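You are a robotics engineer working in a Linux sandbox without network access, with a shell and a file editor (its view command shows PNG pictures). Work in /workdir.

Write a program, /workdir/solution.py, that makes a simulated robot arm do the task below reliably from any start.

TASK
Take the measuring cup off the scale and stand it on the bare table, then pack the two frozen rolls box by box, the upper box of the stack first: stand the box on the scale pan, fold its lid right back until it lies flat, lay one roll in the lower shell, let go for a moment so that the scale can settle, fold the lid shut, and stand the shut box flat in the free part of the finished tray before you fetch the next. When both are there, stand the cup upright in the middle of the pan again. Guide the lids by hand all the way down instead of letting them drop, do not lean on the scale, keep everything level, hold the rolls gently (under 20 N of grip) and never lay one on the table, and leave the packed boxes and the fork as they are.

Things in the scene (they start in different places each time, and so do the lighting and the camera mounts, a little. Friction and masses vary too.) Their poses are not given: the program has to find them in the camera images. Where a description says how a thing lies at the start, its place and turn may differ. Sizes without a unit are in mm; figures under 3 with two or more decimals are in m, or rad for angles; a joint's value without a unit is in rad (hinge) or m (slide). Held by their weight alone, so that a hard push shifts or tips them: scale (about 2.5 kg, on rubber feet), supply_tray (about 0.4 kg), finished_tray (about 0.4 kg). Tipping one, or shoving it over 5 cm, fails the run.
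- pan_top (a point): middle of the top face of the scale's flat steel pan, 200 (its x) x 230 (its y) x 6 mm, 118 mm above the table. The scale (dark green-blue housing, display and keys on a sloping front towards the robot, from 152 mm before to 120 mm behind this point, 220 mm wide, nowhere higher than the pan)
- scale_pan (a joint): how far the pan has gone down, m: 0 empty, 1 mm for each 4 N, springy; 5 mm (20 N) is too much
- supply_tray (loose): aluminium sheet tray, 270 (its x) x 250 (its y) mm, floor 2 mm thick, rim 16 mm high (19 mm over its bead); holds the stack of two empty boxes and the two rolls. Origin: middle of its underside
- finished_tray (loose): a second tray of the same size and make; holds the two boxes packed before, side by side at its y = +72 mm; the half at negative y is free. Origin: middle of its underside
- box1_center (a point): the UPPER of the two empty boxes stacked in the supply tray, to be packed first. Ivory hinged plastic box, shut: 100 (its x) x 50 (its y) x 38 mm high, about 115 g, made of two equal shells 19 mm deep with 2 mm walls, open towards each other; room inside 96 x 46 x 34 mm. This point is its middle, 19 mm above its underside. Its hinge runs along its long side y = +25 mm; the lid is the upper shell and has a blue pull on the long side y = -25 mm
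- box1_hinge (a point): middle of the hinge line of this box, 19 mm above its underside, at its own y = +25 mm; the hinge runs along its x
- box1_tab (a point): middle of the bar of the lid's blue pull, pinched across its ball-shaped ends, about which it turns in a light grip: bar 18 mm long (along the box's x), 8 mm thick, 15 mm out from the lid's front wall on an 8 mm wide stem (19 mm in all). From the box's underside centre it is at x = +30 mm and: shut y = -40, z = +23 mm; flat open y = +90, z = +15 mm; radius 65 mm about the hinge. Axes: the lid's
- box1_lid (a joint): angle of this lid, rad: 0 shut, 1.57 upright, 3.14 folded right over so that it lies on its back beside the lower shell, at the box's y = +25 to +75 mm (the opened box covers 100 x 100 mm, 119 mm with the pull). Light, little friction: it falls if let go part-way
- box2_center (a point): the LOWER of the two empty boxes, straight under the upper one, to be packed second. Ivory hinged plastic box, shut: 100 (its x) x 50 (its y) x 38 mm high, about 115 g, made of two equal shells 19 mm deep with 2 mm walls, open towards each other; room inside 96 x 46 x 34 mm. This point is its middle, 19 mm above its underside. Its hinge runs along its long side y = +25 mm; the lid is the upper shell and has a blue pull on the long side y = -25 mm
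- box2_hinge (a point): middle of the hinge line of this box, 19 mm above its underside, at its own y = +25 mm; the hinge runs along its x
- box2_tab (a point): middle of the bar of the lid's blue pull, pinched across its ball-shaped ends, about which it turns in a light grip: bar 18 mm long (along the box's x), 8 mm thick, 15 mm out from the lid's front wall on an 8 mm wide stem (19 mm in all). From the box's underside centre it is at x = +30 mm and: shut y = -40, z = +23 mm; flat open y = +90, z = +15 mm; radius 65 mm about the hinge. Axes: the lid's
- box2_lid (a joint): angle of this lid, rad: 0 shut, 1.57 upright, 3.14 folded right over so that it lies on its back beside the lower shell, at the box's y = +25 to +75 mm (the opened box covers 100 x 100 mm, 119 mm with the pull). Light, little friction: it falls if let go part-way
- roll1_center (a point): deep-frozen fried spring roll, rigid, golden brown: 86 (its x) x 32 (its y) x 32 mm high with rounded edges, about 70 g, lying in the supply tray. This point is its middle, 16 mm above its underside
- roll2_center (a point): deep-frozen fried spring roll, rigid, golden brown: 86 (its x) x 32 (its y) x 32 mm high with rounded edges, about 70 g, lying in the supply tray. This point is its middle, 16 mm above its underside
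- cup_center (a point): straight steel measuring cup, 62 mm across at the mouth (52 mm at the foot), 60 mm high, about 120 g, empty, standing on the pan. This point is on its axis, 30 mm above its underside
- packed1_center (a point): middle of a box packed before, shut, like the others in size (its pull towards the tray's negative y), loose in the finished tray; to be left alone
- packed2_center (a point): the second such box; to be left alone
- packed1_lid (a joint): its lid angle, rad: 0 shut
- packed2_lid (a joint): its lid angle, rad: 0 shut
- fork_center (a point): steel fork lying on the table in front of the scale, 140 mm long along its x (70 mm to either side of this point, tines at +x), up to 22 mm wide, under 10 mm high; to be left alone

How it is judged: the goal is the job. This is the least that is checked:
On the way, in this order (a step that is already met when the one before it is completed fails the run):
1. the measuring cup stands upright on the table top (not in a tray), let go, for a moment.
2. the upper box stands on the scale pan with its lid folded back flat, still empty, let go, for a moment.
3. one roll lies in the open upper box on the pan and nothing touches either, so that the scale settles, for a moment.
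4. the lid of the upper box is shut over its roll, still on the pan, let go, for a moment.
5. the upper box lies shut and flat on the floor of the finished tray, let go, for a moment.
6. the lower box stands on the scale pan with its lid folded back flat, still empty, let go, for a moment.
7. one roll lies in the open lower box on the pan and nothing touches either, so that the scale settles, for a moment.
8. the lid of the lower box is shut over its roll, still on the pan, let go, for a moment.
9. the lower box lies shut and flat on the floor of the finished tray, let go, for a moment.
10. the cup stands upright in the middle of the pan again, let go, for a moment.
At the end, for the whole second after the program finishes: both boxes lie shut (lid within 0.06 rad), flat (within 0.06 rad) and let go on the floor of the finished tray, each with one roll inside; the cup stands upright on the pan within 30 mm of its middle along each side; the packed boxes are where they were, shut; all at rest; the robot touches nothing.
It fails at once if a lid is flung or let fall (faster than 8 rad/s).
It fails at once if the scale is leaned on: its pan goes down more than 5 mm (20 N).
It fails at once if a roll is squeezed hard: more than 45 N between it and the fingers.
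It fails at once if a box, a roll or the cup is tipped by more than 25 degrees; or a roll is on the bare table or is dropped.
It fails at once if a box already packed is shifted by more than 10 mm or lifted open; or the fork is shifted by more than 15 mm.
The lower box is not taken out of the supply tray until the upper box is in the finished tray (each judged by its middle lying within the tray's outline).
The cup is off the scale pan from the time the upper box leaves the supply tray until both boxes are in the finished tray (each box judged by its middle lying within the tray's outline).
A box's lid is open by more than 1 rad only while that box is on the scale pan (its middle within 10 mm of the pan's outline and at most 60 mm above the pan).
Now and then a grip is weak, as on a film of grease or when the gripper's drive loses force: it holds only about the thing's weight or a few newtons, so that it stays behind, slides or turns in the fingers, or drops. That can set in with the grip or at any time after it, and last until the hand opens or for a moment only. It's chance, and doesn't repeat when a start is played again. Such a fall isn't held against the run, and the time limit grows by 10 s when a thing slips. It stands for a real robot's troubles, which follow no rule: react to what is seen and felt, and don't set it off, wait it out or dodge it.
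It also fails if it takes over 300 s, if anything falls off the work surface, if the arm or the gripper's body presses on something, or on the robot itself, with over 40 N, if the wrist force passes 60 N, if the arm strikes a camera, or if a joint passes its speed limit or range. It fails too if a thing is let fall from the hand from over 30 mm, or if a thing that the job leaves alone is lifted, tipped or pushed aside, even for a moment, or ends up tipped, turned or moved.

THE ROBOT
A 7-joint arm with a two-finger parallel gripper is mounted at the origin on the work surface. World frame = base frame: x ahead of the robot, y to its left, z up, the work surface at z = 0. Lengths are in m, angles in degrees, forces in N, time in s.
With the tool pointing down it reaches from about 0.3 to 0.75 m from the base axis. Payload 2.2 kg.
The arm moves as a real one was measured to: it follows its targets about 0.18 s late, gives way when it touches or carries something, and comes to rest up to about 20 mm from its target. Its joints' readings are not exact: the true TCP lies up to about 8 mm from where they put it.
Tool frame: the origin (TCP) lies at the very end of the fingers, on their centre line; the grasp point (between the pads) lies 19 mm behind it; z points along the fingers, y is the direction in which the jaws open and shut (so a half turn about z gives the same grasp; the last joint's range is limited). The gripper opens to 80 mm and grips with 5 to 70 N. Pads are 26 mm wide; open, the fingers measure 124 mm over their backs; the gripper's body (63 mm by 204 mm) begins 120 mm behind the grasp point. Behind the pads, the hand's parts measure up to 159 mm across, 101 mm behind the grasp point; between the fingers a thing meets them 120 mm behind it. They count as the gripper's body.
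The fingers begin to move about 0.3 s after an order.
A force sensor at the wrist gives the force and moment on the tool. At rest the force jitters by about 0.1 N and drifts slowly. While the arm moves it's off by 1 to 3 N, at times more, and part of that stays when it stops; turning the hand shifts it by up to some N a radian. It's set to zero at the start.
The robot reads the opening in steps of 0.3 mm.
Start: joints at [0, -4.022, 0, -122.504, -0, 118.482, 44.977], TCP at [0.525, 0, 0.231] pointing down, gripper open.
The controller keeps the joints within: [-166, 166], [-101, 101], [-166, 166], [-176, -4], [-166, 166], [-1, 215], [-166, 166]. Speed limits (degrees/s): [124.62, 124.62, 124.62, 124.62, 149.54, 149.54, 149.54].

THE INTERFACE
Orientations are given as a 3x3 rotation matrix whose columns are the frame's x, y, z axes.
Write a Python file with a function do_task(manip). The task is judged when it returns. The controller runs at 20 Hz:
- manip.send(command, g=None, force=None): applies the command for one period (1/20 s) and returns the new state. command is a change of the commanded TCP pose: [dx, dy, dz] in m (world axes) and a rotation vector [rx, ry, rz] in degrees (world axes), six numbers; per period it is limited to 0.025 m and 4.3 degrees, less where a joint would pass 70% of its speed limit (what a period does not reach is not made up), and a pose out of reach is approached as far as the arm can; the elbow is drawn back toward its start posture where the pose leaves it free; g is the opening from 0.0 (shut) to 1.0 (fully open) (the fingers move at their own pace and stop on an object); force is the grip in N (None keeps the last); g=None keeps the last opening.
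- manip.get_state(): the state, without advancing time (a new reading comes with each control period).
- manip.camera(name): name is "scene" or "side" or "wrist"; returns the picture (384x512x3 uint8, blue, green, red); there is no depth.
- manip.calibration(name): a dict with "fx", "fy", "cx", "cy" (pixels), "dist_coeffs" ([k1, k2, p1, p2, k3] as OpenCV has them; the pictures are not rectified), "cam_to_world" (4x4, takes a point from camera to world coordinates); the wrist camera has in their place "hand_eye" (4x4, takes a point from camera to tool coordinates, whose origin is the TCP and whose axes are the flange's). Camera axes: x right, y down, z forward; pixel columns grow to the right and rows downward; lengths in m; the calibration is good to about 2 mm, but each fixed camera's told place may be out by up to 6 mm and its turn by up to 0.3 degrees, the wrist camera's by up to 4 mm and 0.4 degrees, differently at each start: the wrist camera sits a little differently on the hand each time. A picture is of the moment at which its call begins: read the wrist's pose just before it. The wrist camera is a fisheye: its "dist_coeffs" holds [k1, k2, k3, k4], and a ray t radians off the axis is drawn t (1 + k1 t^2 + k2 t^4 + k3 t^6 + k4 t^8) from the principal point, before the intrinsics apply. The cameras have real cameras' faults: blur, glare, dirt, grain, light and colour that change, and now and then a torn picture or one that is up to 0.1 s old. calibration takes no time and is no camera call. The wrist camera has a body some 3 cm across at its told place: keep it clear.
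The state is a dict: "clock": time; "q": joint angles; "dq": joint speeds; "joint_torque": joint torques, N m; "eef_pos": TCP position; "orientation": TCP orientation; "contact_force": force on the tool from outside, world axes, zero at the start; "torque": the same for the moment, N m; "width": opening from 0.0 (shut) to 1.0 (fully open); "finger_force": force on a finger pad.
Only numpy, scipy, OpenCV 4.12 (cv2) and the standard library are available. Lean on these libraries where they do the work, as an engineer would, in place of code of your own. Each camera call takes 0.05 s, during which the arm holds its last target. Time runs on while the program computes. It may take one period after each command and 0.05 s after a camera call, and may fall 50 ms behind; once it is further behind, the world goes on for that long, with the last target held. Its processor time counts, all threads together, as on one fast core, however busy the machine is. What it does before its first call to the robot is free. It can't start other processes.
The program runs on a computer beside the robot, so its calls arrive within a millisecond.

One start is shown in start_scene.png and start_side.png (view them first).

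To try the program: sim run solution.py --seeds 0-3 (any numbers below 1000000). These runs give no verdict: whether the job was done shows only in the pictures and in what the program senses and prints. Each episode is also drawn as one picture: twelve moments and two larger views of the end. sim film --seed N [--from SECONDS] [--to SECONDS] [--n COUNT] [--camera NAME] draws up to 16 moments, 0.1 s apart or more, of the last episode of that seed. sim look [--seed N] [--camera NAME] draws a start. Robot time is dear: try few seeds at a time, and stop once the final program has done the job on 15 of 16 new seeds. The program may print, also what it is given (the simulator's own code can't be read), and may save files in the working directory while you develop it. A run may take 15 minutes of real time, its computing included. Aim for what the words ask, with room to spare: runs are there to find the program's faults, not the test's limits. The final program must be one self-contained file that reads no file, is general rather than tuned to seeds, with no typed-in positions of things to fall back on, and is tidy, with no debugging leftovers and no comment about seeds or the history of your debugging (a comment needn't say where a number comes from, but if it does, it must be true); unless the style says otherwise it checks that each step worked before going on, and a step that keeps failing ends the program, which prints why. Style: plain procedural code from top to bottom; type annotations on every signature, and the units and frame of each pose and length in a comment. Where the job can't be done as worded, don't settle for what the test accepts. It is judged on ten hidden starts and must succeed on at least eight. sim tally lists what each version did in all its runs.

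View /workdir/start_scene.png

View /workdir/start_side.png

```bash
cd /workdir; ls -la; sim --help; sim run --help; sim look --help; sim film --help; nproc; python3 -V
```

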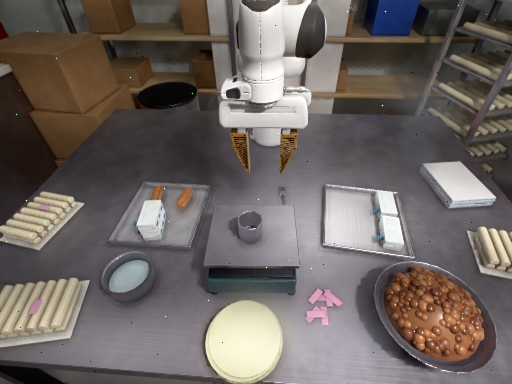

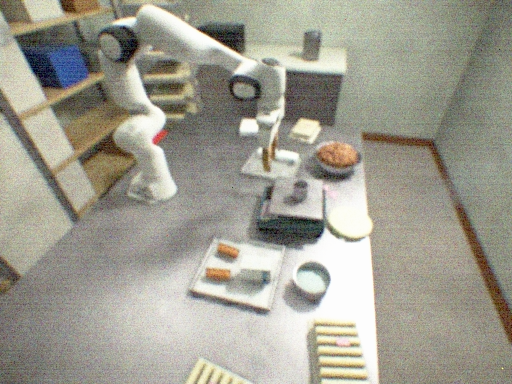

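```text
total 672
drwxr-xr-x  3 agent agent   4096 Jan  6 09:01 .
drwxr-xr-x 23 root  root    4096 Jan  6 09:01 ..
drwxr-xr-x  2 agent agent   4096 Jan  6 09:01 pics
-rw-r--r--  1 agent agent 261443 Jan  1  1970 start_scene.png
-rw-r--r--  1 agent agent 412400 Jan  1  1970 start_side.png
usage: sim [-h] {run,look,film,tally} ...

positional arguments:
  {run,look,film,tally}

options:
  -h, --help            show this help message and exit
usage: sim run [-h] [--seeds SEEDS] [--film] program

positional arguments:
  program

options:
  -h, --help     show this help message and exit
  --seeds SEEDS
  --film
usage: sim look [-h] [--seed SEED] [--camera CAMERA]

options:
  -h, --help       show this help message and exit
  --seed SEED
  --camera CAMERA
usage: sim film [-h] [--seed SEED] [--from START] [--to STOP] [--n N]
                [--camera CAMERA]

options:
  -h, --help       show this help message and exit
  --seed SEED
  --from START
  --to STOP
  --n N
  --camera CAMERA
4
Python 3.13.15
```

```bash
cd /workdir; for s in 0 1 2 3 4 5; do for c in scene side wrist; do sim look --seed $s --camera $c; done; done; ls pics; sim tally; python3 -c "import cv2,scipy,numpy;print(cv2.__version__,scipy.__version__,numpy.__version__)"; pip list 2>/dev/null
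```

```text
picture: /workdir/pics/look_1.png
picture: /workdir/pics/look_2.png
picture: /workdir/pics/look_3.png
picture: /workdir/pics/look_4.png
picture: /workdir/pics/look_5.png
picture: /workdir/pics/look_6.png
picture: /workdir/pics/look_7.png
picture: /workdir/pics/look_8.png
picture: /workdir/pics/look_9.png
picture: /workdir/pics/look_10.png
picture: /workdir/pics/look_11.png
picture: /workdir/pics/look_12.png
picture: /workdir/pics/look_13.png
picture: /workdir/pics/look_14.png
picture: /workdir/pics/look_15.png
picture: /workdir/pics/look_16.png
picture: /workdir/pics/look_17.png
picture: /workdir/pics/look_18.png
look_1.png
look_10.png
look_11.png
look_12.png
look_13.png
look_14.png
look_15.png
look_16.png
look_17.png
look_18.png
look_2.png
look_3.png
look_4.png
look_5.png
look_6.png
look_7.png
look_8.png
look_9.png
no runs yet
4.12.0 1.16.1 2.3.5
```

```bash
cd /workdir; mkdir -p dev; cat > dev/mont.py <<'E'
import cv2,sys,numpy as np
out=sys.argv[1]; cols=int(sys.argv[2]); ims=[cv2.imread(f) for f in sys.argv[3:]]
while len(ims)%cols: ims.append(np.zeros_like(ims[0]))
cv2.imwrite(out,np.vstack([np.hstack(ims[i:i+cols]) for i in range(0,len(ims),cols)]))
E
python3 dev/mont.py dev/a.png 3 pics/look_{1..9}.png; python3 dev/mont.py dev/b.png 3 pics/look_{10..18}.png
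```

View /workdir/dev/a.png

View /workdir/dev/b.png

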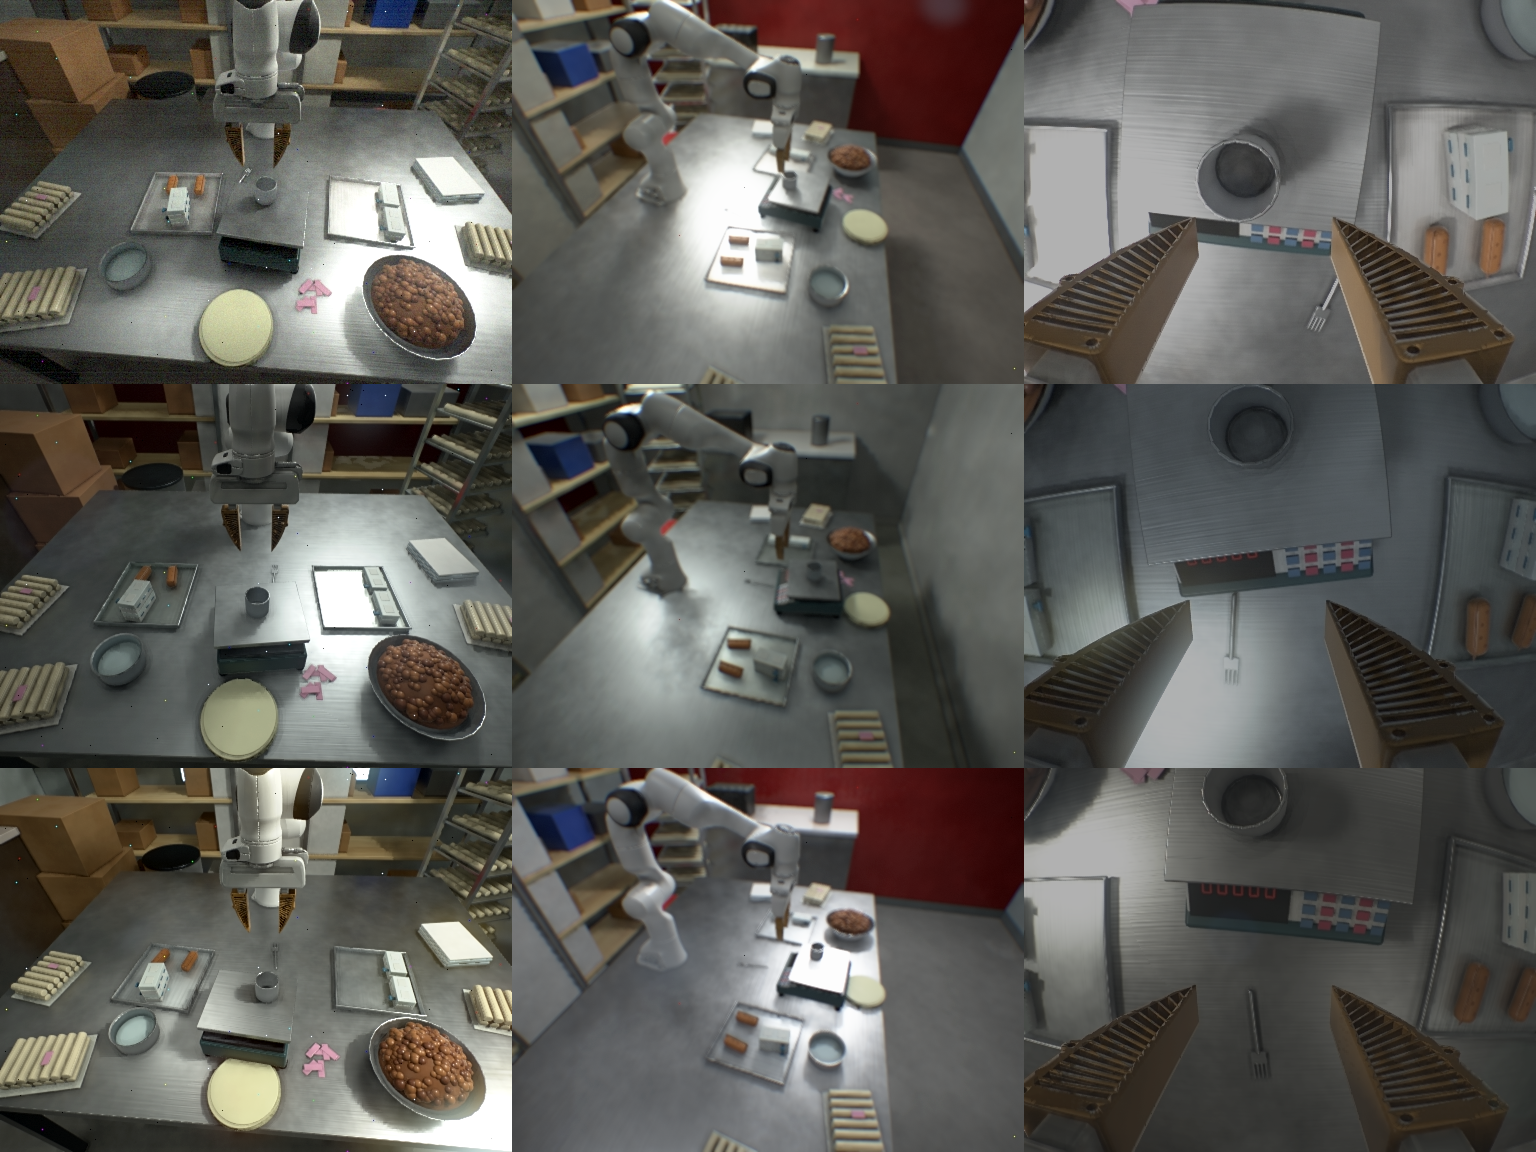

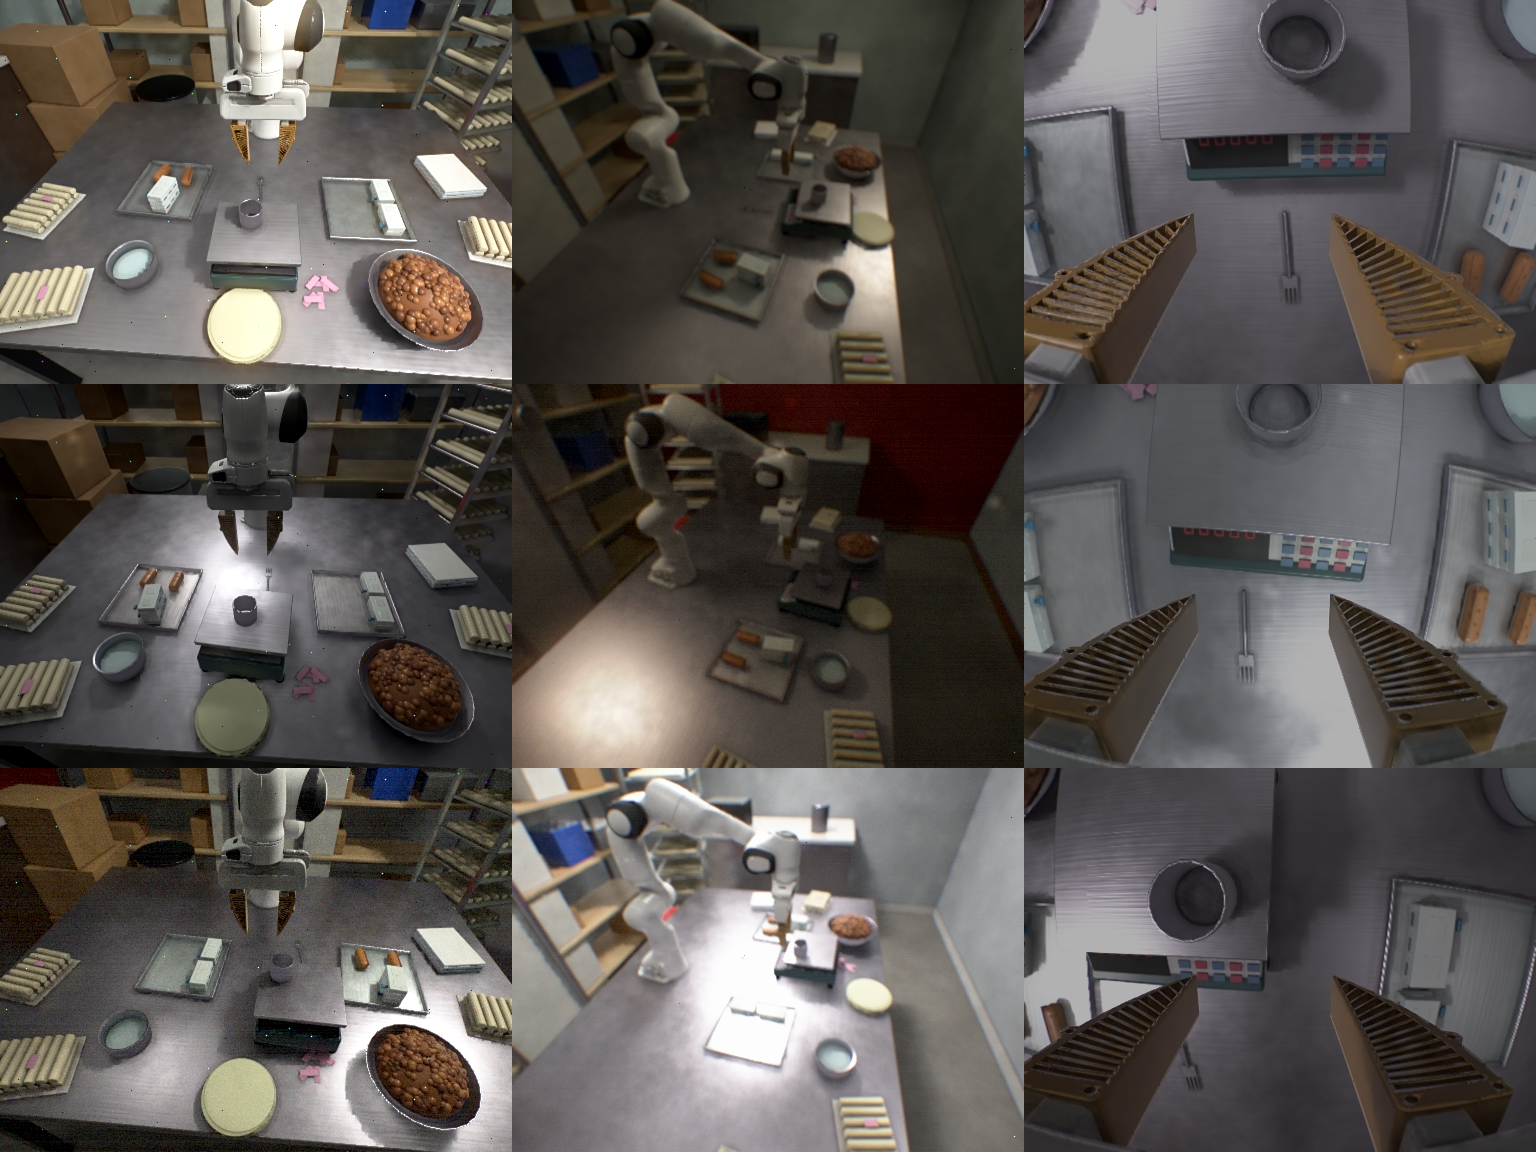

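```bash
cd /workdir; mkdir -p dev/look; for s in $(seq 6 29); do for c in scene wrist; do f=$(sim look --seed $s --camera $c | awk '{print $2}'); cp $f dev/look/${c}_$s.png; done; done; python3 dev/mont.py dev/a.png 4 dev/look/scene_{6..17}.png; python3 dev/mont.py dev/b.png 4 dev/look/scene_{18..29}.png
cat > dev/p0.py <<'E'
import numpy as np, time
def do_task(m):
    np.set_printoptions(precision=4,suppress=True)
    for n in ("scene","side","wrist"): print(n,m.calibration(n))
    print(m.get_state())
    print(__file__ if '__file__' in globals() else None)
    import os; print(os.getcwd())
E
sim run dev/p0.py --seeds 0
```

View /workdir/dev/a.png

View /workdir/dev/b.png

```text
seed 0: ran (1.3 s)
  peaks (forces smoothed over 0.04 s; joint_speed as a share of its limit): {'wrist_N': 0.04, 'joint_speed': 0.0}
  printed:
    scene {'fx': 281.38666666666666, 'fy': 281.38666666666666, 'cx': 259.21200000000005, 'cy': 188.0546666666667, 'dist_coeffs': array([0., 0., 0., 0., 0.]), 'cam_to_world': array([[-0.073 ,  0.6942, -0.7161,  1.1158],
           [ 0.9973,  0.0555, -0.0479,  0.0494],
           [ 0.0065, -0.7177, -0.6964,  0.7197],
           [ 0.    ,  0.    ,  0.    ,  1.    ]])}
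    side {'fx': 278.6346666666667, 'fy': 278.6346666666667, 'cx': 263.21200000000005, 'cy': 191.12133333333335, 'dist_coeffs': array([0., 0., 0., 0., 0.]), 'cam_to_world': array([[ 0.9739,  0.1495, -0.1708,  0.6903],
           [ 0.2269, -0.6156,  0.7547, -0.8634],
           [ 0.0076, -0.7738, -0.6334,  0.8301],
           [ 0.    ,  0.    ,  0.    ,  1.    ]])}
    wrist {'fx': 335.44000000000005, 'fy': 335.20000000000005, 'cx': 255.5, 'cy': 191.5, 'dist_coeffs': array([-0.012,  0.   ,  0.   ,  0.   ]), 'hand_eye': array([[ 0.0002, -0.9707, -0.2403,  0.0712],
           [ 1.    ,  0.0002,  0.0002,  0.0114],
           [-0.0001, -0.2403,  0.9707, -0.185 ],
           [ 0.    ,  0.    ,  0.    ,  1.    ]])}
    {'clock': 0.0, 'q': array([  -0.0002,   -3.3831,    0.0004, -122.4475,   -0.0002,  118.4854,
             44.9776]), 'dq': array([-0.0908, -0.0525, -0.0664,  0.0022,  0.0588,  0.1539,  0.0078]), 'joint_torque': array([ -0.0552, -29.6976,  -0.0404,  23.6359,   0.5608,   2.674 ,
            -0.0338]), 'eef_pos': array([0.5243, 0.    , 0.2257]), 'orientation': array([[ 0.9999, -0.    , -0.0101],
           [-0.    , -1.    , -0.    ],
           [-0.0101,  0.    , -0.9999]]), 'contact_force': array([0., 0., 0.]), 'torque': array([-0.0023, -0.0015, -0.0035]), 'finger_force': 0.0, 'width': 0.998385093167702}
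    /workdir/dev/p0.py
    /workdir
1 run
```

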